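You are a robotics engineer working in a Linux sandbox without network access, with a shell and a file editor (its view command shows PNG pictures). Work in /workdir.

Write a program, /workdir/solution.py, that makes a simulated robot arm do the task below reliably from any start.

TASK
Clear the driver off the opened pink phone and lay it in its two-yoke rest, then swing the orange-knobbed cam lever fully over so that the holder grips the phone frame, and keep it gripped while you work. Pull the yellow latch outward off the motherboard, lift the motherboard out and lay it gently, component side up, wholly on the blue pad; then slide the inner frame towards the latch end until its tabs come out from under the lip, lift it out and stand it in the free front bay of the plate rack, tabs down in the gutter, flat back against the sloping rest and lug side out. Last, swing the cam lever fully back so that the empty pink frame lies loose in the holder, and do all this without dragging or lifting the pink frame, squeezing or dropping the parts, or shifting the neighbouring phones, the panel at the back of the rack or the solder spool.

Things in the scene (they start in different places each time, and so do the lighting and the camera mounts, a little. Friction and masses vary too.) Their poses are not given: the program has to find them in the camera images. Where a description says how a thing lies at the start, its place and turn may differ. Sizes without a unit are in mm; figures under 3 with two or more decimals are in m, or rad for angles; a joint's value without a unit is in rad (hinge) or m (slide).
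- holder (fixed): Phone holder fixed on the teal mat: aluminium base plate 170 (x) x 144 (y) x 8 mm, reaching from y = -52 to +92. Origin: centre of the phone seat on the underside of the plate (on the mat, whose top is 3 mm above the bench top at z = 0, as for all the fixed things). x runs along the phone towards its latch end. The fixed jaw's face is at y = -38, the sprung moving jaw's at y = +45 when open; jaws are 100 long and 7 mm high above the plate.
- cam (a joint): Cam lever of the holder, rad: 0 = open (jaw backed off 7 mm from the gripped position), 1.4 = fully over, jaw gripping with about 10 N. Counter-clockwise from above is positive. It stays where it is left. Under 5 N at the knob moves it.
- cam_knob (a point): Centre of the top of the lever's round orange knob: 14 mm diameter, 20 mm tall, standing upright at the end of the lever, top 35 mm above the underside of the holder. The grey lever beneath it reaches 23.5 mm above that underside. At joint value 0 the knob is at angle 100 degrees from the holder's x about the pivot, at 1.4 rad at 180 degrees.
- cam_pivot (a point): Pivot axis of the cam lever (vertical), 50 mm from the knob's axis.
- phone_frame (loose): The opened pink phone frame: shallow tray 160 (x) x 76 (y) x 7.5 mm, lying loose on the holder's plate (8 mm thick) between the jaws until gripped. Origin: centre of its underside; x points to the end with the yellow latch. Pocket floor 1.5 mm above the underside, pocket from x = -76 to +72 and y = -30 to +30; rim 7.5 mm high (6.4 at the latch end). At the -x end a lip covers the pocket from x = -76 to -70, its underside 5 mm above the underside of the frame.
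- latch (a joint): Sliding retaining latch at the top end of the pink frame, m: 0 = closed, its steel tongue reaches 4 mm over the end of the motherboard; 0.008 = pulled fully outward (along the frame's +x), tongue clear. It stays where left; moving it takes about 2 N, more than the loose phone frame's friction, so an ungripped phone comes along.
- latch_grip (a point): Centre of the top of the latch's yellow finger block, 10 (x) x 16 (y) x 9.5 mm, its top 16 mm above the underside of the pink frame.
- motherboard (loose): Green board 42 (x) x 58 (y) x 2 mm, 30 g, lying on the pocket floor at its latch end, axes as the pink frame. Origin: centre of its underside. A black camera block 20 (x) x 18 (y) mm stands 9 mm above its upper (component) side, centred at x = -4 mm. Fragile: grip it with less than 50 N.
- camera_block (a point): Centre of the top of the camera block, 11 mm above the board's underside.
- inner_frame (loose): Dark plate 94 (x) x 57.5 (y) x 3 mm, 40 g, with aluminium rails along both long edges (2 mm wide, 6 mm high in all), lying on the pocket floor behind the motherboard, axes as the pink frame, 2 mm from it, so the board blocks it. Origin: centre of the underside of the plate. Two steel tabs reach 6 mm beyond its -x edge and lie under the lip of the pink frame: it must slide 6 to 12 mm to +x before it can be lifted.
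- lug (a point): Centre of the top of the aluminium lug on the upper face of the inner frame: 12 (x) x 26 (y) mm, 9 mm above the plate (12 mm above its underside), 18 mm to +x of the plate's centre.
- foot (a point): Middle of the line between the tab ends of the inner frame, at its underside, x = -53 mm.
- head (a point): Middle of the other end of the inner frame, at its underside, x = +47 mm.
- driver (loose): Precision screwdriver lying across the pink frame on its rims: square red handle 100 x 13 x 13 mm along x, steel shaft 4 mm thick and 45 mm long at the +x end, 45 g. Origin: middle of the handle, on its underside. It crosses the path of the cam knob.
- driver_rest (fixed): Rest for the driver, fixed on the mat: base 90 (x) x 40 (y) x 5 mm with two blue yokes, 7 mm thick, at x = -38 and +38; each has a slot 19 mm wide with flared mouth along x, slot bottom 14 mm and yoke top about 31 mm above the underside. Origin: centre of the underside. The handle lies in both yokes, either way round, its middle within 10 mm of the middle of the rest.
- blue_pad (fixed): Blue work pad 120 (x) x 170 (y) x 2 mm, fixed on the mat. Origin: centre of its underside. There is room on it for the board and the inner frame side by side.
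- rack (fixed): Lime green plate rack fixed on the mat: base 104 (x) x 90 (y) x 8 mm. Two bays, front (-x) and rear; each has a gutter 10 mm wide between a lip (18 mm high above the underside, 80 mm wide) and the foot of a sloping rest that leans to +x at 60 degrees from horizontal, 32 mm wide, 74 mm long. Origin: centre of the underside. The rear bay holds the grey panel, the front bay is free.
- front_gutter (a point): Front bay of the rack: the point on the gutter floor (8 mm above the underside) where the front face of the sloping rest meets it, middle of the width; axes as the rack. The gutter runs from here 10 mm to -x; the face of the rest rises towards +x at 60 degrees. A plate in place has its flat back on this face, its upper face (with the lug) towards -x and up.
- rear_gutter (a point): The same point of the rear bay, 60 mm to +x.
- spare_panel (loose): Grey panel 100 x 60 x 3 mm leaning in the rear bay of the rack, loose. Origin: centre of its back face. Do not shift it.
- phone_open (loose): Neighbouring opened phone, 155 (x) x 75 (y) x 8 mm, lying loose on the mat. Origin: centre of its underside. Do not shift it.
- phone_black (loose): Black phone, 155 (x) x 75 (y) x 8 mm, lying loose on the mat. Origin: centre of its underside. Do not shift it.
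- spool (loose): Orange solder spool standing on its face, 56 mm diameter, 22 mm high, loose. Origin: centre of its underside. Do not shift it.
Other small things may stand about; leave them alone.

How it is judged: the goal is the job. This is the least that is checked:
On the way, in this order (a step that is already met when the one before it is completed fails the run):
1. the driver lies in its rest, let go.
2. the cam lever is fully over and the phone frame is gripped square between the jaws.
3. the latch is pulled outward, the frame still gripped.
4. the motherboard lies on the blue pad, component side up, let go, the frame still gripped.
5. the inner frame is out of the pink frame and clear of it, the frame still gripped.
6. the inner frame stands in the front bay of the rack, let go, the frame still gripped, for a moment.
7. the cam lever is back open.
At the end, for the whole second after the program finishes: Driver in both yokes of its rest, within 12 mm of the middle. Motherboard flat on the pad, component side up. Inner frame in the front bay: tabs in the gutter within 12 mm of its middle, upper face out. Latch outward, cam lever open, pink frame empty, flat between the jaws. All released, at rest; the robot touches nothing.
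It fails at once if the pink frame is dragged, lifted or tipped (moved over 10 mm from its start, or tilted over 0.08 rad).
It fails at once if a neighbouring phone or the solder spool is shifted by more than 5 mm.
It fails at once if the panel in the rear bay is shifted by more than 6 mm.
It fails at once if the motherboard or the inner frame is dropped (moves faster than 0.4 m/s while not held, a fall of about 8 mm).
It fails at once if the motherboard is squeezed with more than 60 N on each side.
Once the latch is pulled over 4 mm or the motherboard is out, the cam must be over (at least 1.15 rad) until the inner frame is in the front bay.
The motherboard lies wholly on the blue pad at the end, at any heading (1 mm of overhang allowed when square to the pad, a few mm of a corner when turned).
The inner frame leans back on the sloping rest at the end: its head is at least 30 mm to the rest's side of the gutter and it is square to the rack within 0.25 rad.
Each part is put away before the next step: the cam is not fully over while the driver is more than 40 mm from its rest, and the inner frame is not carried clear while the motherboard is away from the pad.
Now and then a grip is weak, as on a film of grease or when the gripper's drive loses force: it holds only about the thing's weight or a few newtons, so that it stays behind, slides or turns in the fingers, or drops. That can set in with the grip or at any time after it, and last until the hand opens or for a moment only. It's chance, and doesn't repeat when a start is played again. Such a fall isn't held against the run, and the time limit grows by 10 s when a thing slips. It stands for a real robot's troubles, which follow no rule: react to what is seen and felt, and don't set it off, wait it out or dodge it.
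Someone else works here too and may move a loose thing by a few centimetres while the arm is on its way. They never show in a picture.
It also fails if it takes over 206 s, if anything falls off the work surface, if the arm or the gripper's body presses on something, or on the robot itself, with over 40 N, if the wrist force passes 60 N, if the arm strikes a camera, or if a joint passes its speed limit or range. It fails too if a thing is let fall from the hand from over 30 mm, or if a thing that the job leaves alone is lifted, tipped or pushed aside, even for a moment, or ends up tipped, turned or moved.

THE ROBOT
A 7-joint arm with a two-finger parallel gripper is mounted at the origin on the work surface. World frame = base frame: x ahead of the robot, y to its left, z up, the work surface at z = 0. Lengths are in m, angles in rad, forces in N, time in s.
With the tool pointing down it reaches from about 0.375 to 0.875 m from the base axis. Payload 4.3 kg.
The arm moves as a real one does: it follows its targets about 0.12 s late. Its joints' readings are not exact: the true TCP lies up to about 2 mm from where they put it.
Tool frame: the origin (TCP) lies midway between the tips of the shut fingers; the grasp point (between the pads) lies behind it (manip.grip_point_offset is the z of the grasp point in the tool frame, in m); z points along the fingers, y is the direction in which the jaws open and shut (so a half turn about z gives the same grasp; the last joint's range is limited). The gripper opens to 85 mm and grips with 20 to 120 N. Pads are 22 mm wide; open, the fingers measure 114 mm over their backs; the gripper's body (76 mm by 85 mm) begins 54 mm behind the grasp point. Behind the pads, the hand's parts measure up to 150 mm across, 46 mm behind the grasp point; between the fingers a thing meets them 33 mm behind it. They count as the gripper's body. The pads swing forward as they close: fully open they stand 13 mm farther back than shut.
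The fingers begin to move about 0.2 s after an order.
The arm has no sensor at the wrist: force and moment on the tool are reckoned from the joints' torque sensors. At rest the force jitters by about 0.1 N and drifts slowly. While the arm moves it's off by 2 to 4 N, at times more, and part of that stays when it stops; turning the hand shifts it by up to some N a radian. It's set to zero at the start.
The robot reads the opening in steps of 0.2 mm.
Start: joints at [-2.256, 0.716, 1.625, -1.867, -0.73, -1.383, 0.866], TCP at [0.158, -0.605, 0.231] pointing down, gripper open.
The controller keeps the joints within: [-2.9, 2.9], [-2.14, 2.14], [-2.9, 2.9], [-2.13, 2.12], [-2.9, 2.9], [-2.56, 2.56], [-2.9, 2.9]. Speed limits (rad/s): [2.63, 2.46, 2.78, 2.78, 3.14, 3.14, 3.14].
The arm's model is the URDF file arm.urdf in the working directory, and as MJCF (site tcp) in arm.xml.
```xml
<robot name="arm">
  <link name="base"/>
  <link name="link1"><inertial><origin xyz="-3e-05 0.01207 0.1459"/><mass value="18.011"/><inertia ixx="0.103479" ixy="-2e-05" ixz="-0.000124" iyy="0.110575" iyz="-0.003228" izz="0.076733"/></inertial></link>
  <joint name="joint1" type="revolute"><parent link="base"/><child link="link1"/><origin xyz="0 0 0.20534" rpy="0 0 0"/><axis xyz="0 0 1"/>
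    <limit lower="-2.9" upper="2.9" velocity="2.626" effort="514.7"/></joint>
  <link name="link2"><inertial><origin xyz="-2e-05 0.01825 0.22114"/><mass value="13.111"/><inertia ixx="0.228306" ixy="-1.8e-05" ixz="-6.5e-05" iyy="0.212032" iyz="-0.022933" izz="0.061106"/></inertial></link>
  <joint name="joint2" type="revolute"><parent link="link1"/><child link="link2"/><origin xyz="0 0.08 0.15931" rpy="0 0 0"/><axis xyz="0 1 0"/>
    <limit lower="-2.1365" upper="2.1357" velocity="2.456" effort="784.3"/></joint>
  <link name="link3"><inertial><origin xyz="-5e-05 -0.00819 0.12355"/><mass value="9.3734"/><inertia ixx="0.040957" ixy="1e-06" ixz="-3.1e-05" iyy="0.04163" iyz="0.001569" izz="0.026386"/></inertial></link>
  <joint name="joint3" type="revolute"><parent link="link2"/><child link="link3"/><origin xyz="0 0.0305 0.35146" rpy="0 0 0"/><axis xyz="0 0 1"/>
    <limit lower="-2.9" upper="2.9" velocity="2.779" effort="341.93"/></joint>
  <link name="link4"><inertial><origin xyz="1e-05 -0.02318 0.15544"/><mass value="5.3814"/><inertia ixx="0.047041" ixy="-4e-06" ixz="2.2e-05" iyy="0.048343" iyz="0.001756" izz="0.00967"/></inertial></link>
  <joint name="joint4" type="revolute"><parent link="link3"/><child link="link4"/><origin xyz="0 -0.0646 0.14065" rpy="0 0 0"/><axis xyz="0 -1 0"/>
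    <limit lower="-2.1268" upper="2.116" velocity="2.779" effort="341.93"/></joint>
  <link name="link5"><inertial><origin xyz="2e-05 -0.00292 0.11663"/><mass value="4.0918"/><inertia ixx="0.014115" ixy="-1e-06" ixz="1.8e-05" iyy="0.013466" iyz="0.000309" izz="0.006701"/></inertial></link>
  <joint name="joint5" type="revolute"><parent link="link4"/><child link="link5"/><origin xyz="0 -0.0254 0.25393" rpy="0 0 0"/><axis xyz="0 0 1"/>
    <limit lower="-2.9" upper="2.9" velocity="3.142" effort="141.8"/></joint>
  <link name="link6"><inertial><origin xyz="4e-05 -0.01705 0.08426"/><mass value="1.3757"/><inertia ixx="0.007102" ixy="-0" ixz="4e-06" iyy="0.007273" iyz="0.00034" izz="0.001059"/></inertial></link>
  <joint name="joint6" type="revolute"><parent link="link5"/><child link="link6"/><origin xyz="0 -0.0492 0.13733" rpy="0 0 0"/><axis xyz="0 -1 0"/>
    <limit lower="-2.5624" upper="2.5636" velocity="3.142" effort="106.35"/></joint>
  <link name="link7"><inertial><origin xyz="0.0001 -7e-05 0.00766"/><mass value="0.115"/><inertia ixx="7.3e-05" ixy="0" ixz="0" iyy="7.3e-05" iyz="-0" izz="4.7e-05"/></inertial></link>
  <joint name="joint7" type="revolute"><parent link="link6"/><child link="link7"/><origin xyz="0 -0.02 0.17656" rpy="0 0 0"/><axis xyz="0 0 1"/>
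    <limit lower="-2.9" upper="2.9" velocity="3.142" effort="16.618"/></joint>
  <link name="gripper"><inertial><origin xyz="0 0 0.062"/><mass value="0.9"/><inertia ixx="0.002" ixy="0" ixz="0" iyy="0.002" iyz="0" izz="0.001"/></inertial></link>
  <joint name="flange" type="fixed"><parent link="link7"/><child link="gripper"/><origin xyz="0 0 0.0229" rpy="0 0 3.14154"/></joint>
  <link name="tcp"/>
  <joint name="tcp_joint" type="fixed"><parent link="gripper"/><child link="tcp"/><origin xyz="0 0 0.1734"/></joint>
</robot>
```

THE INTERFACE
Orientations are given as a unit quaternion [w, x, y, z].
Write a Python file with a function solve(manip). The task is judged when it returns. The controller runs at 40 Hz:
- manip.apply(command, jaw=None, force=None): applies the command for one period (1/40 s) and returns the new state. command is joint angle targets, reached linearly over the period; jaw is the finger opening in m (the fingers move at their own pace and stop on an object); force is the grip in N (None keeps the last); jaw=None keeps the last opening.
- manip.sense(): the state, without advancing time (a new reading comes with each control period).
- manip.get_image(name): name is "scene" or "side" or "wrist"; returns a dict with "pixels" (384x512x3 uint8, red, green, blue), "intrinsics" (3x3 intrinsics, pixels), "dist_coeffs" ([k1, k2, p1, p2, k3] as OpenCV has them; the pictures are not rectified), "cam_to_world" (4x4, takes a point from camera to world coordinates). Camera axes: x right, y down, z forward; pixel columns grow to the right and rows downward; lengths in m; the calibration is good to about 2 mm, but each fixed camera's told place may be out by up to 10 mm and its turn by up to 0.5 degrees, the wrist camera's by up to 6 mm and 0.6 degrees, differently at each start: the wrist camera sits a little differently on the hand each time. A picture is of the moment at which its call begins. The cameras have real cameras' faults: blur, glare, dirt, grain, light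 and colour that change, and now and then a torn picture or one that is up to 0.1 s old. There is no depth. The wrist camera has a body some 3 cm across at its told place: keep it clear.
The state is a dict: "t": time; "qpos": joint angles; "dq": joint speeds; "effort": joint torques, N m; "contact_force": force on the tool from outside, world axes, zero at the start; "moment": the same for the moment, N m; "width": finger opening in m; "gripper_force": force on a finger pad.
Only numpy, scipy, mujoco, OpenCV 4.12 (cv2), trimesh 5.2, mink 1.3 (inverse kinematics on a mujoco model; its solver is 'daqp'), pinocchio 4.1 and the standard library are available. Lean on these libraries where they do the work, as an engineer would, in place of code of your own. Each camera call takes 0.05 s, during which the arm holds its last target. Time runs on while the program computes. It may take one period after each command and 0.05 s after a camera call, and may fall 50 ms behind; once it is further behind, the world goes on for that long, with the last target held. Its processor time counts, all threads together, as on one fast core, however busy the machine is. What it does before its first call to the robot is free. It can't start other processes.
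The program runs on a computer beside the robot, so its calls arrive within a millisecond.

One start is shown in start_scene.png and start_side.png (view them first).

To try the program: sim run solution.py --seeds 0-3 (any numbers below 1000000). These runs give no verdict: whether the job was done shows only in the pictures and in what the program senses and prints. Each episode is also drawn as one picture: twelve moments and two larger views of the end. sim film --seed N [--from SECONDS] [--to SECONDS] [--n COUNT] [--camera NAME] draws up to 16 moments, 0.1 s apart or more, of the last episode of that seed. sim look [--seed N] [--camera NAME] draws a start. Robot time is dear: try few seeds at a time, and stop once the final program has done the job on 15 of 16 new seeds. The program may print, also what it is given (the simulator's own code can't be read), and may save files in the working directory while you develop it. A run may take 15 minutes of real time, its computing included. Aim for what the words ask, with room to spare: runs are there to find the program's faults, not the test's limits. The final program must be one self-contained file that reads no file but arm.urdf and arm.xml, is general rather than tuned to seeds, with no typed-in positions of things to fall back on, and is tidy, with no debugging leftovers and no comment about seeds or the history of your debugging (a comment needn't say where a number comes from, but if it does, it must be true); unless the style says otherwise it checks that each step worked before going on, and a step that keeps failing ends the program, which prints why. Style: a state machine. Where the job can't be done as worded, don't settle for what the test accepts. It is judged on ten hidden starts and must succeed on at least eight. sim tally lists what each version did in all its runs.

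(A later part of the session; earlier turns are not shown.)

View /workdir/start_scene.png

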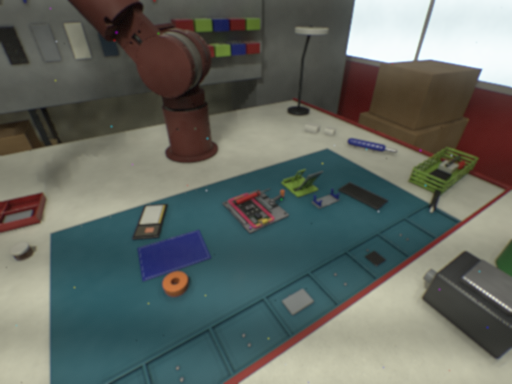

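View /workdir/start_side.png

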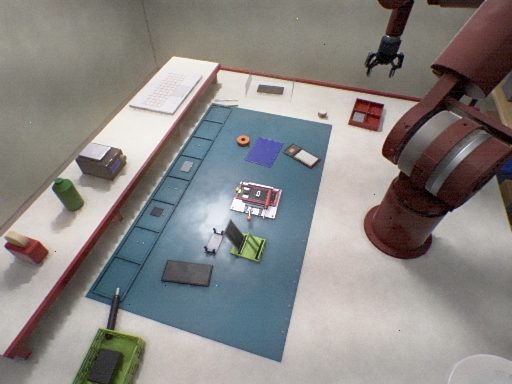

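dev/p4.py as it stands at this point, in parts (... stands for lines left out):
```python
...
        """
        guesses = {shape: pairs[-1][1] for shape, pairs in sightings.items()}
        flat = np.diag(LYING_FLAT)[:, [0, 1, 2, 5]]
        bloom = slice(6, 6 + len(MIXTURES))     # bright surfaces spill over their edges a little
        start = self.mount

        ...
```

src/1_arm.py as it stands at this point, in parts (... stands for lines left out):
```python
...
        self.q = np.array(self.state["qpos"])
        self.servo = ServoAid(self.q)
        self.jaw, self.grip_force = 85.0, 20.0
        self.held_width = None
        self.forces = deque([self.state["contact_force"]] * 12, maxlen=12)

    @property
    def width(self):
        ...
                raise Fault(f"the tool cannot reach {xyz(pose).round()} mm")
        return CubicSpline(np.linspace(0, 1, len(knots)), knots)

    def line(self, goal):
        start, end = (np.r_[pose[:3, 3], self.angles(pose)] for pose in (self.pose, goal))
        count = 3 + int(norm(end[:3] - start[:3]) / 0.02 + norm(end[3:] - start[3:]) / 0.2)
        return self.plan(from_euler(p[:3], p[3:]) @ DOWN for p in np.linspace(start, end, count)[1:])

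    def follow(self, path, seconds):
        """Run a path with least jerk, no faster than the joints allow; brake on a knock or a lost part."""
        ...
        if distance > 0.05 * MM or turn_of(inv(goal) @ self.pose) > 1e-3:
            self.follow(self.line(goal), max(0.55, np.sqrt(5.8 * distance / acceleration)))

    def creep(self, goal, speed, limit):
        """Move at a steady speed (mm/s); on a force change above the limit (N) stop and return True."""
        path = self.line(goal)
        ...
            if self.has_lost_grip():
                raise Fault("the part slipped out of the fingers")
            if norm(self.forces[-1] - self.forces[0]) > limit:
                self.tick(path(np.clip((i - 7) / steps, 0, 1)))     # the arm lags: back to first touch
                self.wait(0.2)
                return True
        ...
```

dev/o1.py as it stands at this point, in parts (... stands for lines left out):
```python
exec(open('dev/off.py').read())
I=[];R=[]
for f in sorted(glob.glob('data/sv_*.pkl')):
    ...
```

```bash
cd /workdir; python - <<'E'
s=open('src/2_eye.py').read()
def R(a,b):
    global s
    assert a in s,a
    s=s.replace(a,b)
R("\n    FOCAL_DOUBT = 0.003","");R("slice(7, 7 + len","slice(6, 6 + len")
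R("            zoom = 1 + x[6] * self.FOCAL_DOUBT\n            return (np.diag([zoom, zoom, 1, 1]) @ ","            return (")
R("(-39, 39), (-45, 45), (-104, -110)","(-33, 33), (-45, 45), (-104, -110)")
R("box((23, 34),","box((22.2, 34.2),");R("box((-34, -23),","box((-34.2, -22.2),");R("(-77, 77) for y in (-44, 84)","(-75.5, 75.5) for y in (-44.3, 84.7)")
R("(-38, 38), (2, 6.5)","(-38, 38), (2, 7.5)");R("(-32, 32), (2, 6.5)","(-32, 32), (2, 7.5)");R("(-77, -73)","(-75.5, -71)");R("(73, 79.5)","(72, 79.9)")
R("26.75, 28.75","26.5, 29");R("-28.75, -26.75","-29, -26.5");R('disc(x, y, 2, 3.2, "light", 4) for x in (-38, -14, 33)','disc(x, y, 1.75, 3.3, "light", 4) for x in (-37.6, -13.2, 33)')
R("(-18.5, 5.5), (13, 27)","(-18, 6.3), (12, 26.3)");R("(-12, 12), (-25.5, -12)","(-11.9, 12.2), (-26.2, -12.9)");R("(8.5, 15.5), (-9, 11), 3.5","(9.1, 16.3), (-10.3, 10.3), 3")
R("(-6.5, 6.5), (2.5, 11)","(-6.2, 6.2), (7, 11.5)");R('box((-40, 39), (-5, 5), 13','box((-39.8, 38.2), (-5, 5), 13');R("box((44, 50), (-5, 5), 13","box((43.7, 50), (-5, 5), 13")
R("box((x - 3.5, x + 3.5), (-9, 9), (5, 14), \"blue\", \"xX\", 3)","box((x - 3.5, x + 3.5), (-9, 9), (9, 14), \"blue\", \"xX\", 3)")
R("(5, 29), \"blue\"","(9, 29), \"blue\"");R("(-8, 8), (7.5, 16)","(-8, 8), (10, 16)")
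R('''        return hits / max(sum(m.visible for m in matches), 0.35 * len(shape.points))''','''        return hits / sum(0.85 * m.visible + 0.15 * len(shape.points) for m in matches)''')
R("The share of the model's visible edge points that lie on an edge in the pictures.","The share of the model's points that lie on edges; hidden points count a little against it.")
open('src/2_eye.py','w').write(s)
E
cat > src/3_job.py <<'E'


# ---------------------------------------------------------------- sizes and grips

MAT_TOP = 3.0
CLUTTER_TOP = 48.0                      # everything on the mat but the rack is well below this
CAM_PIVOT = at(10, 80, 0, np.radians(100))      # in the holder, x along the open lever
CAM_OVER = 1.4
LATCH_SHUT, LATCH_STROKE = 79.6, 8.0    # along the pink frame, as are the next three
BOARD_SEAT = 48.5
FRAME_SEAT, FRAME_FREE = -21.5, -12.5
IN_REST = at(z=14)
IN_RACK = at(-34, 0, 8, pitch=-np.pi / 3) @ at(53)
ABOVE_BAY = (-8, 0, 42)                 # where the inner frame waits, from its place in the rack

# A grip across the part's y: place along its x, fingertip height, width, opening before, force.
Grip = namedtuple("Grip", "x z size opening force")
GRIPS = {DRIVER: Grip(5, 2.5, 13, 28, 40), LATCH: Grip(0, 10.5, 16, 28, 25),
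         BOARD: Grip(-4, 4.8, 18, 30, 28), INNER_FRAME: Grip(18, 4.3, 26, 35, 45)}

SEEN, GLIMPSED = 0.6, 0.4               # least quality of a free view, and of one past the fingers


def lifted(pose, height):
    return at(z=height) @ pose


def levelled(pose, height):
    return at(*xyz(pose)[:2], height, yaw_of(pose))


def shifted(pose, axes, offset):
    """The pose moved by an offset (mm) given in the axes of another pose."""
    return at(*axes[:3, :3] @ offset) @ pose


def grasp_of(shape, lean=0.0, turned=False):
    """The tool's pose in a part. A hand that leans to the part's +x grips with the corner of its pads."""
    grip = GRIPS[shape]
    grasp = at(grip.x, 0, grip.z, pitch=lean) @ at(-11 if lean else 0) @ DOWN
    return grasp @ HALF_TURN if turned else grasp


def grid(xs, ys, z, spacing=8.0):
    axes = (np.linspace(low, high, 2 + int((high - low) / spacing)) for low, high in (xs, ys))
    return np.array(list(product(*axes, [z]))) * MM


# Points on the things in the hand's way, and balls (x, y, z, radius) that fill the hand and its loads.
RACK_POINTS = np.vstack([grid((-52, 52), (-45, 45), 12),
                         transform(at(-34, 0, 8, pitch=-np.pi / 3), grid((0, 74), (-16, 16), 0)),
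                         transform(at(26, 0, 8, pitch=-np.pi / 3), grid((0, 102), (-34, 34), 3))])
RAISED_POINTS = {INNER_FRAME: grid((12, 24), (-13, 13), 12, 3), BOARD: grid((-14, 6), (-9, 9), 11, 3),
                 PHONE: grid((74, 93), (-8, 8), 16, 3), HOLDER: grid((-10, 22), (66, 137), 35, 3),
                 REST: np.vstack([grid((x - 4, x + 4), (-20, 20), 31, 3) for x in (-38, 38)])}
LOAD_BALLS = {DRIVER: [(x, 0, 6.5, 9) for x in range(-45, 95, 12)],
              BOARD: list(product((-15, 0, 15), (-24, -8, 8, 24), [3], [8])),
              INNER_FRAME: list(product(range(-48, 47, 13), (-24, -8, 8, 24), [3], [7]))}


def hand_balls(opening):
    finger = [(opening / 2 + 4, -12, 12), (opening / 2 + 7, -30, 14), (opening / 2 + 16, -52, 22),
              (55, -72, 22), (55, -95, 22)]
    body = [(0, 0, -110, 52), (0, 0, -160, 52), (67, 7, -142, 24)]
    return body + [(0, side * y, z, radius) for y, z, radius in finger for side in (-1, 1)]


# ---------------------------------------------------------------- skills

class Worker:
    """Knows where things are and what the hand holds; travels, finds, takes and lays things down."""

    def __init__(self, manip):
        self.arm = Arm(manip)
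        self.eye = Eye(manip, self.arm)
        self.poses = {}
        self.astray = set()         # parts that may have fallen anywhere
        self.load, self.in_hand = None, None

    def relative(self, shape, base):
        return inv(self.poses[base]) @ self.poses[shape]

    def balls(self, tool):
        """Centres and radii of the balls that fill the hand and its load."""
        balls = np.array(hand_balls(max(self.arm.width, self.arm.jaw))) * MM
        if self.load:
            load = np.array(LOAD_BALLS[self.load]) * MM
            balls = np.vstack([balls, np.c_[transform(self.in_hand, load[:, :3]), load[:, 3]]])
        return transform(tool, balls[:, :3]), balls[:, 3]

    def rack_clearance(self, tool):
        centres, radii = self.balls(tool)
        points = transform(self.poses[RACK], RACK_POINTS)
        if INNER_FRAME in self.poses and self.load is not INNER_FRAME and tilt_of(self.poses[INNER_FRAME]) > 0.5:
            points = np.vstack([points, transform(self.poses[INNER_FRAME], INNER_FRAME.points)])
        return (cdist(centres, points).min(axis=1) - radii).min() / MM

    def lowest_point(self, tool):
        centres, radii = self.balls(tool)
        return (centres[:, 2] - radii).min() / MM

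    def travel(self, goal):
        """Go up, across and down, no higher than it takes to clear everything."""
        arm = self.arm
        acceleration = 0.6 if self.load else 1.0
        for height in range(50, 260, 15):
            ends = [lifted(pose, max(0, height - xyz(pose)[2])) for pose in (arm.pose, goal)]
            if all(self.lowest_point(p) > CLUTTER_TOP and self.rack_clearance(p) > 14 for p in arm.between(*ends)):
                break
        for pose in (*ends, goal):
            arm.move(pose, acceleration)

    def first_reachable(self, tools, purpose):
        for tool in tools:
            if self.arm.reaches(tool, lifted(tool, 50)):
                return tool
        raise Fault(f"the arm has no way to {purpose}")

    def look_at(self, pose, height=55, yaw=0.0, aside=0.0):
        """A picture of a place, from a hand that stands back so that the fingers do not hide it."""
        above = levelled(pose, max(xyz(pose)[2] + height, CLUTTER_TOP + 5))
        tool = self.first_reachable((above @ at(yaw=turn) @ at(-back, aside) @ DOWN
                                     for back in (35, 10, -20) for turn in (yaw, yaw + np.pi)), "look there")
        while self.rack_clearance(tool) < 15:
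            tool = lifted(tool, 10)
        self.travel(tool)
        return self.eye.look()

    def sight(self, shape, view, doubt=LYING_FLAT, least=SEEN):
        """Update the pose of a thing that is about where it was; a bad picture is taken again."""
        for fresh in (False, True, True):
            view = self.eye.look() if fresh else view
            sighting = self.eye.search_near(shape, view, self.poses[shape], doubt)
            if sighting.quality > least:
                self.poses[shape] = sighting.pose
                return
        raise Fault(f"the {shape.name} is not where it should be")

    def find(self, shape, yaw=0.0):
        """Update a loose part's pose, wherever it has got to."""
        if shape not in self.astray:
            view = self.look_at(self.poses[shape], yaw=yaw)
            sighting = self.eye.search_near(shape, view, self.poses[shape])
            if sighting.quality > 0.72:
                self.poses[shape] = sighting.pose
                return
        last = levelled(self.poses[shape], MAT_TOP)
        for dx, dy in ((0, 0), (0, 110), (0, -110), (90, 0), (-70, 0)):
            place = at(*xyz(last) + (dx, dy, 0))
            if not self.arm.reaches(lifted(place, 150) @ DOWN):
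                continue
            view = self.look_at(place, 150)
            sightings = [self.eye.search_area(shape, view, xyz(lifted(place, z)), (110, 150)) for z in (1, 13)]
            sightings.append(self.eye.search_near(shape, view, self.poses[shape], LYING_ANYHOW))
            rough = max(sightings, key=lambda s: s.quality)
            if rough.quality > 0.5 and self.measure_closely(shape, rough.pose):
                self.astray.discard(shape)
                return
        raise Fault(f"the {shape.name} cannot be found right side up")

    def measure_closely(self, shape, guess):
        """Get a part's height and tilt as well, from two sides. False if it is not there after all."""
        doubt = LYING_ANYHOW * [1, 1, 1, shape is not DRIVER, 1, 1]
        views = [self.look_at(at(*xyz(guess)), 70, aside=aside) for aside in (-45, 45)]
        starts = [self.eye.search_near(shape, view, pose, doubt).pose
                  for view in views for pose in (guess, guess @ HALF_TURN)]
        best = max((self.eye.refine(shape, views, start, doubt, (10, 6, 4, 3)) for start in starts),
                   key=lambda s: s.quality)
        if best.quality > SEEN:
            self.poses[shape] = best.pose
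        return best.quality > SEEN

    def take(self, shape, tool):
        """Close the fingers on a part, after a last glance to see that it has not been moved."""
        arm, grip = self.arm, GRIPS[shape]
        arm.jaw = grip.opening
        self.travel(lifted(tool, 35))
        arm.move(lifted(tool, 14))
        planned = self.poses[shape]
        self.sight(shape, self.eye.look(), least=GLIMPSED)
        change = inv(planned) @ self.poses[shape]
        if norm(xyz(change)) > 2.5 or turn_of(change) > 0.08:
            raise Fault(f"the {shape.name} has been moved")
        self.poses[shape] = planned
        if arm.creep(tool, 12, 6):
            raise Fault(f"the fingers met something on the way to the {shape.name}")
        arm.grip(grip.size, grip.force)
        if shape in LOAD_BALLS:
            self.load, self.in_hand = shape, inv(tool) @ planned

    def check_load(self):
        """See how the part lies in the fingers. Returns whether it has slid or turned there."""
        for _ in range(3):
            view = self.eye.look()
            expected, pivot = view.tool @ self.in_hand, inv(self.in_hand)
            sighting = self.eye.refine(self.load, [view], expected, IN_FINGERS, pivot=pivot)
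            if sighting.quality < SEEN:
                trials = [view.tool @ at(0, 0, z, pitch=pitch) @ self.in_hand
                          for z in (0, 4) for pitch in np.arange(-1.5, 1.5, 0.04)]
                other = self.eye.search(self.load, view, trials, 16, IN_FINGERS, pivot=pivot)
                sighting = other if other.quality > sighting.quality + 0.1 else sighting
            if sighting.quality > GLIMPSED:
                change = inv(expected) @ sighting.pose
                slipped = norm(xyz(change)) > 2.5 or turn_of(change) > 0.06
                if slipped:
                    self.in_hand = inv(view.tool) @ sighting.pose
                return slipped
        raise Fault(f"the {self.load.name} is not seen in the fingers")

    def lift(self):
        if self.arm.creep(lifted(self.arm.pose, 12), 12, 8):
            raise Fault(f"the {self.load.name} catches on something")
        if self.check_load():
            raise Fault(f"the {self.load.name} slides in the fingers")

    def touch_down(self, tool):
        """From a little above the given tool pose, lower the load until it is felt to land."""
        if self.arm.creep(lifted(tool, 3.5), 12, 6):
            raise Fault(f"the {self.load.name} met something above its place")
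        self.arm.creep(lifted(tool, -3), 3.5, 2.5)

    def release(self):
        self.poses[self.load] = self.arm.pose @ self.in_hand
        self.arm.set_jaw(GRIPS[self.load].opening)
        self.load = None

    def lay_down(self, places):
        """Lay the load on the first of the places that the hand can get to, and look at it there."""
        shape = self.load
        for _ in range(3):
            tools = (place @ inv(self.in_hand) for place in places)
            tool = self.first_reachable((t for t in tools if self.rack_clearance(t) > 4 and tilt_of(t @ DOWN) < 0.85),
                                        f"lay the {shape.name} down")
            self.travel(lifted(tool, 30))
            if not self.check_load():
                break
        else:
            raise Fault(f"the {shape.name} keeps sliding in the fingers")
        self.arm.move(lifted(tool, 18 if shape is DRIVER else 9), 0.3)
        self.touch_down(tool)
        self.release()
        self.poses[shape] = levelled(self.poses[shape], xyz(self.poses[shape])[2])
        self.arm.creep(lifted(self.arm.pose, 12), 25, 10)
        self.find(shape, self.facing(shape))

    def facing(self, shape):
        """0 or a half turn: the hand's heading along the part that is nearer its present one."""
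        return np.pi * (abs(wrap(yaw_of(self.poses[shape]) - yaw_of(self.arm.pose))) > np.pi / 2)

    def free_hand(self):
        """After a fault: set down whatever is still held, open the fingers and rise."""
        arm, shape = self.arm, self.load
        if shape:
            self.astray.add(shape)
            try:
                self.set_down_safely()
            except Fault as fault:
                print(f"  while setting the {shape.name} down: {fault}")
            lost = arm.has_lost_grip()
            if lost:
                arm.held_width = None
                arm.move(lifted(arm.pose, 15))
            self.release()
            if lost:
                self.poses[shape] = levelled(self.poses[shape], MAT_TOP)
        elif arm.jaw == 0:
            arm.set_jaw(arm.width + 10)
        arm.creep(lifted(arm.pose, 15), 20, 30)

    def set_down_safely(self):
        """Lower the load where it was taken if it is still there, or else on the pad."""
        arm = self.arm
        if arm.has_lost_grip():
            return
        if norm(xyz(arm.pose @ self.in_hand)[:2] - xyz(self.poses[self.load])[:2]) > 30:
            place = self.pad_places(self.load)[0]
            yaw, pitch, _ = arm.angles(place @ inv(self.in_hand))
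            self.travel(at(*xyz(place)[:2], 100, yaw, np.clip(pitch, -0.7, 0.7)) @ DOWN)
            arm.move(lifted(arm.pose, 15 - self.lowest_point(arm.pose)), 0.2)
        arm.creep(lifted(arm.pose, MAT_TOP - xyz(arm.pose)[2]), 6, 3.5)

    def pad_places(self, shape):
        """The motherboard has the pad's half nearer the holder; the other half is for regripping."""
        pad = self.poses[PAD]
        near = np.sign(xyz(self.relative(HOLDER, PAD))[1])
        place = pad @ at(0, near * (32 if shape is BOARD else -45), 2)
        heading = yaw_of(self.arm.pose @ self.in_hand)
        return sorted((place @ at(yaw=k * np.pi / 2) for k in range(4)), key=lambda p: abs(wrap(yaw_of(p) - heading)))


# ---------------------------------------------------------------- the state machine

class Job(Worker):
    """Each state returns the name of the next one, or raises a Fault."""
    TRIES = 4
    TIME_LIMIT = 206.0
    AFTER_FAULT = {"calibrate": "survey", "measure_fixtures": "survey", "rest_driver": "pick_driver",
                   "lay_board": "pick_board", "park_frame": "pick_frame", "rack_frame": "pick_frame"}

    def __init__(self, manip):
        super().__init__(manip)
        self.faults = Counter()
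        self.overview = {}

    def run(self):
        state = "survey"
        while state != "done":
            print(f"{self.arm.state['t']:6.1f} s  {state}")
            try:
                state = getattr(self, state)()
            except Fault as fault:
                print(f"{self.arm.state['t']:6.1f} s  {state} failed: {fault}")
                self.faults[state] += 1
                self.free_hand()
                if self.faults[state] >= self.TRIES:
                    raise Fault(f"{state} failed {self.TRIES} times, last because {fault}") from fault
                state = self.AFTER_FAULT.get(state, state)

    def survey(self):
        """Sweep the camera over the mat to find the fixed things."""
        arm, best = self.arm, {}
        arm.jaw = 85.0
        x = 550 + (0, 50, -50)[self.faults.total() % 3]
        for y in (-280, 0, 280):
            arm.swing(at(x, y, 390) @ DOWN)
            view = self.eye.look()
            for shape in (HOLDER, PAD, RACK, REST):
                sighting = self.eye.search_area(shape, view, (x - 10, y, MAT_TOP), (200, 200))
                if sighting.quality >= best.get(shape, 0):
                    best[shape], self.poses[shape], self.overview[shape] = sighting.quality, sighting.pose, view
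        for shape, quality in best.items():
            if quality < 0.7:
                raise Fault(f"the {shape.name} is not found")
        return "calibrate"

    def calibrate(self):
        """Learn the camera's mount by touching the holder's plate and viewing it from three sides."""
        arm, holder = self.arm, self.poses[HOLDER]
        views = [self.look_at(holder @ at(0, y, 15), 70, yaw) for y, yaw in ((25, 1.4), (15, 0))]
        holder = self.eye.search_near(HOLDER, views[1], holder).pose
        bare_plate = holder @ at(56, 71, 8) @ DOWN
        arm.jaw = 0.0
        self.travel(lifted(bare_plate, 35))
        arm.move(lifted(bare_plate, 4.5), 0.2)
        arm.settle()
        if not arm.creep(lifted(bare_plate, -4), 3.5, 3):
            raise Fault("the holder's plate is not felt")
        holder = levelled(holder, xyz(arm.touched)[2] - 8)
        arm.move(lifted(bare_plate, 45))
        arm.jaw = 85.0
        views.append(self.look_at(holder @ at(0, 5, 15), 70, -np.pi / 2))

        guesses = {HOLDER: holder, PHONE: holder @ at(0, 3.5, 8), BOARD: holder @ at(BOARD_SEAT, 3.5, 9.5),
                   INNER_FRAME: holder @ at(FRAME_SEAT, 3.5, 9.5)}
        sightings = {shape: [(view, self.eye.search_near(shape, view, guess).pose) for view in views]
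                     for shape, guess in guesses.items()}
        sightings[HOLDER].insert(0, (self.overview[HOLDER], self.poses[HOLDER]))
        self.poses.update(self.eye.calibrate(sightings))
        if self.eye.quality(INNER_FRAME, views, self.poses[INNER_FRAME]) < SEEN:
            raise Fault("the views of the phone do not agree")
        on_rims = xyz(self.poses[PHONE] @ at(z=7.5))
        self.poses[DRIVER] = max((self.eye.search_area(DRIVER, view, on_rims, (80, 60)) for view in views[1:]),
                                 key=lambda s: s.quality).pose
        return "measure_fixtures"

    def measure_fixtures(self):
        for shape in (PAD, RACK, REST):
            self.poses[shape] = self.eye.search_near(shape, self.overview[shape], self.poses[shape]).pose
        self.sight(RACK, self.look_at(self.poses[RACK] @ at(-10), 120))
        self.sight(REST, self.look_at(at(*xyz(self.poses[REST])), 90, -0.8))
        return "pick_driver"

    def pick_driver(self):
        self.arm.jaw = 50.0
        self.find(DRIVER, self.facing(DRIVER))
        driver, turned = self.poses[DRIVER], bool(self.facing(DRIVER))
        tools = (driver @ at(x, 0, z) @ grasp_of(DRIVER, turned=way)
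                 for way in (turned, not turned) for z in (0, 2.5, 5) for x in (0, -8, 8, -16, 16, -26, 26))
        self.take(DRIVER, self.first_reachable(filter(self.has_finger_room, tools), "grip the driver"))
        self.lift()
        return "rest_driver"

    def has_finger_room(self, tool):
        raised = np.vstack([transform(self.poses[shape], points) for shape, points in RAISED_POINTS.items()])
        x, y, z = transform(inv(tool), raised).T / MM
        return not np.any((abs(x) < 13) & (abs(y) < GRIPS[DRIVER].opening / 2 + 10) & (z < 1))

    def rest_driver(self):
        rest = self.poses[REST] @ IN_REST
        if abs(wrap(yaw_of(rest) - yaw_of(self.poses[DRIVER]))) > np.pi / 2:
            rest = rest @ HALF_TURN
        # Beside the rack the hand leans away from it; the handle then settles flat in the slots.
        self.lay_down([way @ at(x, 0, 6.5 + 5.5 * abs(roll), roll=roll) @ at(z=-6.5)
                       for roll in (0, 0.15, -0.15, 0.3, -0.3) for way in (rest, rest @ HALF_TURN) for x in (0, -4, 4)])
        self.sight(REST, self.eye.look(), least=GLIMPSED)
        lie = inv(IN_REST) @ self.relative(DRIVER, REST)
        if np.any(abs(xyz(lie)) > (8, 5, 4)) or abs(lie[0, 0]) < 0.99:
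            raise Fault("the driver does not lie in both yokes")
        return "close_cam"

    def cam_angle(self):
        pivot = self.poses[HOLDER] @ CAM_PIVOT
        self.arm.jaw = 60.0
        self.look_at(self.poses[HOLDER] @ at(-15, 85, 25), 50, -0.5)
        trials = [pivot @ at(yaw=angle) for angle in np.arange(-0.1, 1.55, 0.02)]
        return yaw_of(inv(pivot) @ self.joint_pose(KNOB, trials, [0.0003, 0, 0, 0, 0, 0.2]))

    def joint_pose(self, shape, trials, doubt):
        for _ in range(3):
            sighting = self.eye.search(shape, self.eye.look(), trials, 0, np.array(doubt), count=2)
            if sighting.quality > 0.5:
                return sighting.pose
        raise Fault(f"the {shape.name} is not seen")

    def swing_cam(self, goal):
        """Take the lever to a stop. The knob runs loose between the fingers, so they cannot strain its pivot."""
        arm, play = self.arm, 1.5
        start = self.cam_angle()
        way = 1 if goal > CAM_OVER / 2 else -1

        def around_knob(angle):
            return self.poses[HOLDER] @ CAM_PIVOT @ at(yaw=angle) @ at(50, 0, 26, np.pi) @ DOWN

        arm.jaw = 26.0
        self.travel(lifted(around_knob(start), 13))
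        if arm.creep(around_knob(start), 14, 6):
            raise Fault("the fingers met something on the way to the knob")
        arm.set_jaw(14 + 2 * play)
        near_stop = goal - way * 0.03
        if way * (near_stop - start) > 0.01:
            arc = arm.plan(map(around_knob, np.linspace(start, near_stop, 15)[1:]))
            arm.follow(arc, 0.6 + 1.4 * abs(near_stop - start))
        arm.creep(around_knob(goal + way * (0.03 + play / 50)), 4, 6)
        arm.jaw = 26.0
        arm.move(around_knob(goal))
        arm.move(lifted(arm.pose, 25), 0.4)
        angle = self.cam_angle()
        if abs(angle - goal) > 0.07:
            raise Fault(f"the cam lever stands at {angle:.2f} rad")

    def close_cam(self):
        self.swing_cam(CAM_OVER)
        view = self.look_at(self.poses[PHONE] @ at(10), 70)
        self.sight(HOLDER, view, least=GLIMPSED)
        self.sight(PHONE, view)
        seat = self.relative(PHONE, HOLDER)
        if abs(xyz(seat)[1]) > 1.2 or abs(yaw_of(seat)) > 0.02:
            raise Fault("the pink frame is not square against the fixed jaw")
        self.poses[BOARD] = self.poses[PHONE] @ at(BOARD_SEAT, 0, 1.5)
        self.poses[INNER_FRAME] = self.poses[PHONE] @ at(FRAME_SEAT, 0, 1.5)
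        return "pull_latch"

    def latch_travel(self):
        self.arm.jaw = 60.0
        self.sight(PHONE, self.look_at(self.poses[PHONE] @ at(50), 50), least=GLIMPSED)
        shut = self.poses[PHONE] @ at(LATCH_SHUT)
        self.poses[LATCH] = self.joint_pose(LATCH, [shut @ at(x) for x in range(-1, 10)], [0.005, 0.0005, 0, 0, 0, 0])
        return xyz(inv(shut) @ self.poses[LATCH])[0]

    def pull_latch(self):
        arm = self.arm
        to_go = LATCH_STROKE - max(0.0, self.latch_travel())
        self.take(LATCH, self.poses[LATCH] @ grasp_of(LATCH))
        arm.creep(shifted(arm.pose, self.poses[PHONE], (to_go + 0.2, 0, 0)), 5, 7)
        arm.set_jaw(GRIPS[LATCH].opening)
        arm.move(lifted(arm.pose, 30), 0.4)
        travel = self.latch_travel()
        if travel < LATCH_STROKE - 1:
            raise Fault(f"the latch is out by only {travel:.1f} mm")
        return "pick_board"

    def pick_board(self):
        self.arm.jaw = 60.0
        self.find(BOARD, self.facing(BOARD))
        turned = bool(self.facing(BOARD))
        tools = (self.poses[BOARD] @ grasp_of(BOARD, turned=way) for way in (turned, not turned))
        self.take(BOARD, self.first_reachable(tools, "grip the motherboard"))
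        self.lift()
        return "lay_board"

    def lay_board(self):
        self.lay_down(self.pad_places(BOARD))
        lie = self.relative(BOARD, PAD)
        corners = transform(lie, grid((-21, 21), (-29, 29), 0, 100)) / MM
        if np.any(abs(corners[:, :2]) > (56, 81)) or tilt_of(lie) > 0.1:
            raise Fault("the motherboard does not lie wholly on the pad")
        return "pick_frame"

    def racking_grasp(self):
        """A grasp that shares the rack's slope between picking up and standing, if the arm can do both."""
        frame, rack = self.poses[INNER_FRAME], self.poses[RACK]
        for turned, lean in product((False, True), (40, 43, 37, 46, 34, 31, 28, 48)):
            grasp = grasp_of(INNER_FRAME, np.radians(lean), turned)
            standing = rack @ IN_RACK @ grasp
            if self.arm.reaches(frame @ at(10) @ grasp, standing, shifted(standing, rack, ABOVE_BAY)) \
                    and self.rack_clearance(frame @ grasp) > 0:
                return grasp
        return None

    def pick_frame(self):
        self.arm.jaw = 70.0
        self.find(INNER_FRAME, self.facing(INNER_FRAME))
        frame, grasp = self.poses[INNER_FRAME], self.racking_grasp()
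        grasps = [grasp_of(INNER_FRAME, turned=way) for way in (False, True)] if grasp is None else [grasp]
        self.take(INNER_FRAME, self.first_reachable((frame @ g for g in grasps), "grip the inner frame"))
        seat = self.relative(INNER_FRAME, PHONE)
        if np.all(abs(xyz(seat) - (FRAME_SEAT, 0, 1.5)) < (8, 3, 3)) and turn_of(seat) < 0.1:
            self.slide_frame_free(xyz(seat))
        self.lift()
        return "park_frame" if grasp is None else "rack_frame"

    def slide_frame_free(self, place):
        slide = (FRAME_FREE - place[0], -place[1], 0.3)
        self.arm.creep(shifted(self.arm.pose, self.poses[PHONE], slide), 7, 8)
        self.poses[INNER_FRAME] = self.arm.pose @ self.in_hand
        self.sight(INNER_FRAME, self.eye.look(), least=GLIMPSED)
        if xyz(self.relative(INNER_FRAME, PHONE))[0] < FRAME_FREE - 2:
            raise Fault("the inner frame's tabs are still under the lip")

    def park_frame(self):
        """Lay the inner frame on the pad, headed so that it can be taken again for the rack."""
        places = self.pad_places(INNER_FRAME)
        self.lay_down(sorted(places, key=lambda p: abs(wrap(yaw_of(p) - yaw_of(self.poses[RACK])))))
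        return "pick_frame"

    def rack_frame(self):
        arm, rack = self.arm, self.poses[RACK]

        def tool(*offset):
            return shifted(rack @ IN_RACK @ inv(self.in_hand), rack, offset)

        for _ in range(3):
            self.travel(tool(*ABOVE_BAY))
            if not self.check_load():
                break
        else:
            raise Fault("the inner frame keeps sliding in the fingers")
        arm.move(tool(-4, 0, 15), 0.3)
        self.touch_down(tool(-4, 0, 0))
        arm.creep(lifted(arm.pose, 0.7), 3.5, 30)
        arm.creep(shifted(arm.pose, rack, (6, 0, 0)), 3.5, 2.5)
        away = tool(*ABOVE_BAY)
        self.release()
        arm.creep(shifted(arm.pose, rack, (-8, 0, 10)), 15, 10)
        arm.jaw = 70.0
        arm.move(away, 0.4)
        self.sight(INNER_FRAME, self.eye.look(), LYING_ANYHOW / 3, GLIMPSED)
        lie = inv(IN_RACK) @ self.relative(INNER_FRAME, RACK)
        foot = xyz(self.relative(INNER_FRAME, RACK) @ at(-53)) - xyz(IN_RACK @ at(-53))
        if np.any(abs(foot - (-4, 0, 0)) > (8, 8, 5)) or turn_of(lie) > 0.17:
            raise Fault("the inner frame does not stand properly in the bay")
        return "open_cam"

    def open_cam(self):
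        self.swing_cam(0.0)
        self.sight(PHONE, self.look_at(self.poses[PHONE] @ at(10), 80))
        return "done"


def solve(manip):
    cv2.setNumThreads(0)
    try:
        Job(manip).run()
    except Fault as fault:
        print(f"Giving up: {fault}.")
    else:
        print("The job is done.")
E
python - <<'E'
def edit(f,*ps):
    s=open(f).read()
    for a,b in ps:
        assert a in s,a
        s=s.replace(a,b)
    open(f,'w').write(s)
edit('src/1_arm.py',('''    def line(self, goal):
        start, end = (np.r_[pose[:3, 3], self.angles(pose)] for pose in (self.pose, goal))
''','''    def between(self, first, last):
        """Evenly spaced poses on the straight way from one to the other, both included."""
        start, end = (np.r_[pose[:3, 3], self.angles(pose)] for pose in (first, last))
'''),('''        return self.plan(from_euler(p[:3], p[3:]) @ DOWN for p in np.linspace(start, end, count)[1:])
''','''        return [from_euler(p[:3], p[3:]) @ DOWN for p in np.linspace(start, end, count)]

    def line(self, goal):
        return self.plan(self.between(self.pose, goal)[1:])
'''),('''    def creep(''','''    def swing(self, goal):
        """Go to a pose high above the bench, straight in joint space."""
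        self.follow(CubicSpline([0, 1], [self.q, self.inverse(goal, self.POSTURE)]), 1.0)

    def creep('''),("                self.tick(path(np.clip","                self.touched = self.forward(self.state[\"qpos\"])\n                self.tick(path(np.clip"),("        self.held_width = None\n        self.forces","        self.held_width = None\n        self.touched = None     # the tool's pose at the last contact\n        self.forces"))
edit('src/2_eye.py',("def search_near(self, shape, view, guess):\n        return self.search(shape, view, [guess @ at(yaw=yaw) for yaw in np.linspace(-0.12, 0.12, 9)], 20, count=1)","def search_near(self, shape, view, guess, doubt=LYING_FLAT):\n        trials = [guess @ at(yaw=yaw) for yaw in np.linspace(-0.12, 0.12, 9)]\n        return self.search(shape, view, trials, 20, doubt, count=1)"),
("0.15, 0.15, 0.3])\n","0.15, 0.15, 0.3])\nIN_FINGERS = np.array([0.003, 0.001, 0.002, 0, 0.2, 0.02])\n"))
E
cat > dev/hook.py <<'E'

_solve=solve
def solve(manip):
    import pickle,os
    np.set_printoptions(precision=2,suppress=True,linewidth=200)
    tag=int(manip.get_image('side')['cam_to_world'][0,3]*1e6);print('tag',tag)
    L=[];ims=[];ticks=[];J=[];ov=[]
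    def log(*a):L.append(f"{manip.sense()['t']:6.1f} "+' '.join(str(np.round(x,3)) if isinstance(x,float) else str(x) for x in a))
    p6=lambda p:np.r_[xyz(p),Rotation.from_matrix(p[:3,:3]).as_euler('ZYX')]
    def wrapm(c,n,f):
        o=getattr(c,n)
        setattr(c,n,lambda s,*a,**k:f(o,s,*a,**k))
    def vinit(o,s,eye,im,tool,op):
        o(s,eye,im,tool,op);s.i=len(ims);ims.append((im,tool,op,manip.sense()['t']))
    wrapm(View,'__init__',vinit)
    def tick(o,s,q):
        o(s,q);st=s.state;ticks.append(np.r_[st['t'],st['width']*1e3,st['gripper_force'],st['contact_force'],st['qpos']])
        if 'INJECT' in globals() and J:INJECT(J[0])
    wrapm(Arm,'tick',tick)
    def search(o,s,sh,v,*a,**k):
        r=o(s,sh,v,*a,**k);log('   see',v.i,sh.name,p6(r.pose),float(r.quality));ov.append((v.i,sh.name,r.pose));return r
    wrapm(Eye,'search',search)
    def refine(o,s,sh,vs,g,d,*a,**k):
        r=o(s,sh,vs,g,d,*a,**k)
        if d is IN_FINGERS or len(vs)>1:log('   inhand' if len(vs)==1 else '   stereo',vs[0].i,sh.name,p6(inv(g)@r.pose if len(vs)==1 else r.pose),float(r.quality));ov.append((vs[0].i,sh.name,r.pose))
        return r
    wrapm(Eye,'refine',refine)
    def creep(o,s,g,v,l):
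        n=len(ticks);p=xyz(s.pose);r=o(s,g,v,l);F=np.array(ticks[n:])[:,3:6];F=F-F[0]
        log('  creep',xyz(g)-p,'contact' if r else '','left',xyz(g)-xyz(s.pose),'Fmax',F[norm(F,axis=1).argmax()],'Fend',F[-1],'grip',float(s.state['gripper_force']));return r
    wrapm(Arm,'creep',creep)
    def grip(o,s,*a):
        n=len(ticks);o(s,*a);T=np.array(ticks[n:]);log('  grip',s.width,'force',T[-1,2],'peak',T[:,2].max(),'dF',T[-1,3:6]-T[0,3:6])
    wrapm(Arm,'grip',grip)
    for n in 'survey calibrate measure_fixtures pick_driver rest_driver close_cam pull_latch pick_board lay_board pick_frame park_frame rack_frame open_cam cam_angle latch_travel free_hand inspect'.split():
        def f(o,s,n=n):
            J[:]=[s];log('>',n)
            try:r=o(s)
            except Fault as e:log('FAULT',n,e);raise
            log('<',n,r)
            if n=='calibrate':log('mount',p6(s.eye.mount),'holder',p6(s.poses[HOLDER]))
            for k,a,b,c in [('rest_driver',DRIVER,REST,IN_REST),('close_cam',PHONE,HOLDER,at()),('open_cam',PHONE,HOLDER,at()),('calibrate',PHONE,HOLDER,at()),('lay_board',BOARD,PAD,at()),('rack_frame',INNER_FRAME,RACK,IN_RACK)]:
                if n==k:log('RES',n,p6(inv(c)@s.relative(a,b)))
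            return r
        if hasattr(Job,n):wrapm(Job,n,f)
    try:_solve(manip)
    finally:
        open(f'data/log_{tag}.txt','w').write('\n'.join(L)+'\n');pickle.dump((ims,np.array(ticks),J[0].eye.mount,ov),open(f'data/run_{tag}.pkl','wb'))
E
cat > b.sh <<'E'
cat src/*.py > solution.py; cat solution.py dev/hook.py > dev/traced.py
E
cat > dev/show.py <<'E'
exec(open('dev/off.py').read())
ims,T,M,ov=pickle.load(open(f'data/run_{sys.argv[1]}.pkl','rb'));e=Eye(None,None);e.mount=M
SH={s.name:s for s in list(globals().values()) if isinstance(s,Shape)};I=[]
for i in range(int(sys.argv[2]),min(len(ims),int(sys.argv[3])+1)):
    v=View(e,*ims[i][:3]);im=(255*(ims[i][0]['pixels'][...,::-1]/255)**.75).astype('u1').copy()
    for n,p in {n:p for k,n,p in ov if k==i}.items():draw(im,v,SH[n],p)
    cv2.putText(im,f'{i} t={ims[i][3]:.1f}',(5,375),0,.6,(0,255,255),2);I.append(im)
sheet(I,4 if len(I)>6 else 3)
E
sh b.sh; time sim run dev/traced.py --seeds 0; cat data/log_*.txt
```

```text
seed 0: stopped at 73.53 s: the force at the wrist passed 60 N (73.53 s, 5.42 s of it while the program computed)
  peaks (forces smoothed over 0.04 s; joint_speed as a share of its limit): {'wrist_N': 60.08, 'joint_speed': 0.69}
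  printed:
    tag 329516
       0.1 s  survey
       6.6 s  calibrate
      15.9 s  calibrate failed: the hand knocked against something
      17.2 s  survey
      22.4 s  calibrate
      31.6 s  calibrate failed: the hand knocked against something
      32.9 s  survey
      38.6 s  calibrate
      49.8 s  measure_fixtures
      55.6 s  pick_driver
      61.7 s  pick_driver failed: the driver catches on something
      63.5 s  pick_driver
      73.4 s  pick_driver failed: the driver catches on something
seed 0 drawn, picture: /workdir/pics/film_19_0.png
1 run
   0.1 > survey
   3.0    see 0 holder [596.55 -68.63   3.05  -0.19   0.     0.  ] 0.959
   3.1    see 0 blue pad [ 451.56 -333.41    3.      0.05    0.      0.  ] 1.0
   3.2    see 0 rack [572.48 -64.51   3.01  -0.14   0.     0.  ] 0.55
   3.3    see 0 driver rest [ 604.78 -343.05    3.      1.58    0.      0.  ] 1.0
   5.0    see 1 holder [598.35 -69.99   2.98  -0.19   0.     0.  ] 0.959
   5.0    see 1 blue pad [ 449.82 -229.68    3.      0.02    0.      0.  ] 0.379
   5.2    see 1 rack [628.56 -83.01   3.01   2.98   0.     0.  ] 0.762
   5.2    see 1 driver rest [592.03 -68.1    3.     1.39   0.     0.  ] 0.574
   6.8    see 2 holder [618.03 428.42   3.     2.94   0.     0.  ] 0.328
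   6.9    see 2 blue pad [679.6  359.34   3.     1.76   0.     0.  ] 0.303
   7.0    see 2 rack [524.88 312.56   3.     0.2    0.     0.  ] 1.0
   7.1    see 2 driver rest [513.66 285.07   3.     0.2    0.     0.  ] 0.706
   7.1 < survey calibrate
   7.1 > calibrate
  11.1    see 4 holder [599.49 -72.75   2.94  -0.19   0.     0.  ] 0.929
  15.5   creep [ 0.  -0.  -8.5] contact left [ 0.01 -0.   -3.59] Fmax [-1.76 -2.25 18.56] Fend [-1.42  1.87 14.24] grip 7.082
  15.9 FAULT calibrate the hand knocked against something
  15.9 > free_hand
  17.2   creep [ 0.  0. 15.]  left [ 0. -0.  0.] Fmax [ 1.06 -2.14 -0.54] Fend [ 0.74 -1.05  0.13] grip 0.0
  17.2 < free_hand None
  17.2 > survey
  18.8    see 5 holder [595.83 -69.     3.05  -0.19   0.     0.  ] 0.951
  18.9    see 5 blue pad [ 451.21 -333.56    3.      0.05    0.      0.  ] 1.0
  19.0    see 5 rack [573.75 -64.53   3.01  -0.08   0.     0.  ] 0.575
  19.1    see 5 driver rest [ 604.55 -343.31    3.      1.57    0.      0.  ] 1.0
  20.7    see 6 holder [598.31 -70.26   2.99  -0.18   0.     0.  ] 0.975
  20.8    see 6 blue pad [ 442.02 -238.47    3.      0.17    0.      0.  ] 0.39
  20.9    see 6 rack [628.4  -83.56   3.01   2.98   0.     0.  ] 0.788
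  21.0    see 6 driver rest [607.6  -71.07   3.     1.38   0.     0.  ] 0.529
  22.6    see 7 holder [605.2  396.44   3.    -1.76   0.     0.  ] 0.377
  22.7    see 7 blue pad [621.03 348.68   3.     1.37   0.     0.  ] 0.328
  22.8    see 7 rack [524.54 312.28   3.     0.2    0.     0.  ] 1.0
  22.9    see 7 driver rest [513.68 284.78   3.01   0.19   0.     0.  ] 0.691
  22.9 < survey calibrate
  22.9 > calibrate
  26.8    see 9 holder [599.51 -72.79   2.93  -0.18   0.     0.  ] 0.913
  31.2   creep [ 0.  -0.  -8.5] contact left [ 0.01 -0.   -3.59] Fmax [-1.09  1.88 16.49] Fend [-0.95  2.08 16.11] grip 7.47
  31.6 FAULT calibrate the hand knocked against something
  31.6 > free_hand
  32.9   creep [ 0.  0. 15.]  left [ 0. -0.  0.] Fmax [-2.69 -0.26  0.76] Fend [-2.69 -0.26  0.76] grip 0.0
  32.9 < free_hand None
  32.9 > survey
  35.0    see 10 holder [596.86 -68.64   3.04  -0.19   0.     0.  ] 0.941
  35.0    see 10 blue pad [ 451.78 -333.08    3.      0.04    0.      0.  ] 1.0
  35.2    see 10 rack [574.18 -63.35   3.01  -0.11   0.     0.  ] 0.662
  35.2    see 10 driver rest [ 604.71 -342.82    2.99    1.57    0.      0.  ] 1.0
  36.9    see 11 holder [598.53 -69.88   2.97  -0.19   0.     0.  ] 0.943
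  37.0    see 11 blue pad [634.01 -26.35   3.     2.96   0.     0.  ] 0.491
  37.2    see 11 rack [629.13 -82.28   3.02   2.97   0.     0.  ] 0.712
  37.2    see 11 driver rest [592.22 -68.05   3.     1.39   0.     0.  ] 0.559
  38.8    see 12 holder [636.87 434.55   3.     2.94   0.     0.  ] 0.351
  38.9    see 12 blue pad [621.89 345.27   3.     1.47   0.     0.  ] 0.337
  39.0    see 12 rack [525.29 312.92   3.     0.2    0.     0.  ] 1.0
  39.1    see 12 driver rest [513.47 285.05   3.     0.2    0.     0.  ] 0.706
  39.1 < survey calibrate
  39.1 > calibrate
  43.0    see 14 holder [599.5  -72.74   2.94  -0.19   0.     0.  ] 0.939
  47.5   creep [ 0.  -0.  -8.5] contact left [ 0.01 -0.   -3.59] Fmax [-1.79 -0.64 18.9 ] Fend [-1.3   3.19 14.37] grip 6.937
  49.9    see 13 holder [603.62 -76.15   2.15  -0.19   0.     0.  ] 0.852
  49.9    see 14 holder [599.39 -72.73   2.28  -0.19   0.     0.  ] 0.939
  50.0    see 15 holder [602.71 -67.58   2.16  -0.19   0.     0.  ] 0.85
  50.0    see 13 pink frame [605.92 -71.99  10.25  -0.18   0.     0.  ] 0.927
  50.0    see 14 pink frame [601.85 -68.56  10.13  -0.18   0.     0.  ] 0.91
  50.0    see 15 pink frame [605.02 -63.57  10.18  -0.18   0.     0.  ] 0.927
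  50.0    see 13 motherboard [653.45 -80.69  11.7   -0.18   0.     0.  ] 1.0
  50.0    see 14 motherboard [649.07 -77.28  11.7   -0.18   0.     0.  ] 1.0
  50.0    see 15 motherboard [652.23 -72.08  11.73  -0.18   0.     0.  ] 1.0
  50.0    see 13 inner frame [584.83 -68.67  11.72  -0.18   0.     0.  ] 0.948
  50.0    see 14 inner frame [580.37 -65.21  11.69  -0.18   0.     0.  ] 0.966
  50.0    see 15 inner frame [583.3  -60.03  11.69  -0.18   0.     0.  ] 0.948
  50.4    see 14 driver [565.67 -49.05  17.57   1.36   0.     0.  ] 0.803
  50.6    see 15 driver [565.88 -49.03  17.57   1.36   0.     0.  ] 0.939
  50.6 < calibrate measure_fixtures
  50.6 mount [ 3.56  2.8   1.16 -0.01 -0.01 -0.  ] holder [603.49 -71.87   2.22  -0.19   0.     0.  ]
  50.6 RES calibrate [1.39 4.56 7.87 0.01 0.   0.  ]
  50.6 > measure_fixtures
  50.6    see 10 blue pad [ 456.77 -333.89    3.01    0.04    0.      0.  ] 1.0
  50.7    see 12 rack [530.84 311.8    3.     0.19   0.     0.  ] 1.0
  50.7    see 10 driver rest [ 609.71 -344.45    2.99    1.56    0.      0.  ] 1.0
  53.2    see 16 rack [531.4  311.91   3.01   0.19   0.     0.  ] 0.938
  55.6    see 17 driver rest [ 609.41 -345.38    2.97    1.56    0.      0.  ] 0.926
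  55.6 < measure_fixtures pick_driver
  55.6 > pick_driver
  58.1    see 18 driver [566.33 -49.13  17.58   1.36   0.     0.  ] 0.97
  59.6    see 19 driver [566.62 -48.75  17.58   1.36   0.     0.  ] 0.871
  60.9   creep [ -0.   0. -14.]  left [-0.  0.  0.] Fmax [ 0.22 -2.01 -0.12] Fend [ 0.22 -2.01 -0.12] grip 0.0
  61.4   grip 11.64 force 42.601 peak 43.408 dF [-1.44  1.21 17.49]
  61.7   creep [ 0.  0. 12.] contact left [ 0.  0. 12.] Fmax [  1.1   -1.08 -18.46] Fend [ -0.01  -1.69 -12.68] grip 41.16
  61.7 FAULT pick_driver the driver catches on something
  61.7 > free_hand
  62.1   creep [  0.     0.   -17.08] contact left [  0.     0.   -17.08] Fmax [ 1.4   2.31 10.67] Fend [ 1.66  0.83 -5.21] grip 40.377
  63.5   creep [ 0.  0. 15.]  left [-0.  0. -0.] Fmax [0.31 1.04 1.76] Fend [0.08 1.23 0.81] grip 0.0
  63.5 < free_hand None
  63.5 > pick_driver
  66.2    see 20 driver [565.72 -47.52   4.01   1.36   0.     0.  ] 0.894
  66.3    see 20 driver [566.78 -49.62  16.02   1.36   0.     0.  ] 0.97
  66.3    see 20 driver [567.11 -49.76  17.76   1.36  -0.    -0.01] 0.955
  69.0    see 21 driver [567.29 -50.27  19.81   1.37   0.05   0.  ] 0.894
  69.0    see 21 driver [568.89 -39.64  16.21  -1.78  -0.06  -0.  ] 0.682
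  69.1    see 22 driver [567.32 -49.59  18.83   1.35  -0.04   0.  ] 0.924
  69.1    see 22 driver [569.4  -40.02  18.45  -1.78  -0.04  -0.  ] 0.697
  69.1    stereo 21 driver [567.05 -49.86  17.98   1.36   0.01   0.  ] 0.917
  69.1    stereo 21 driver [569.23 -40.11  17.54  -1.78  -0.09  -0.  ] 0.674
  69.1    stereo 21 driver [567.04 -49.84  17.89   1.36   0.    -0.  ] 0.917
  69.1    stereo 21 driver [569.23 -40.12  17.57  -1.78  -0.09  -0.  ] 0.682
  71.2    see 23 driver [566.89 -50.58  17.95   1.35   0.01  -0.  ] 0.879
  72.5   creep [ -0.   0. -14.]  left [-0.  0.  0.] Fmax [2.32 1.1  0.55] Fend [2.37 0.37 0.5 ] grip 0.0
  73.0   grip 11.64 force 42.587 peak 43.415 dF [-1.33  1.46 16.48]
  73.4   creep [ 0.  0. 12.] contact left [ 0.  0. 12.] Fmax [-3.93  7.98 41.24] Fend [-3.93  7.98 41.24] grip 47.634
  73.4 FAULT pick_driver the driver catches on something
  73.4 > free_hand

real	2m12.545s
user	0m0.045s
sys	0m0.007s
```

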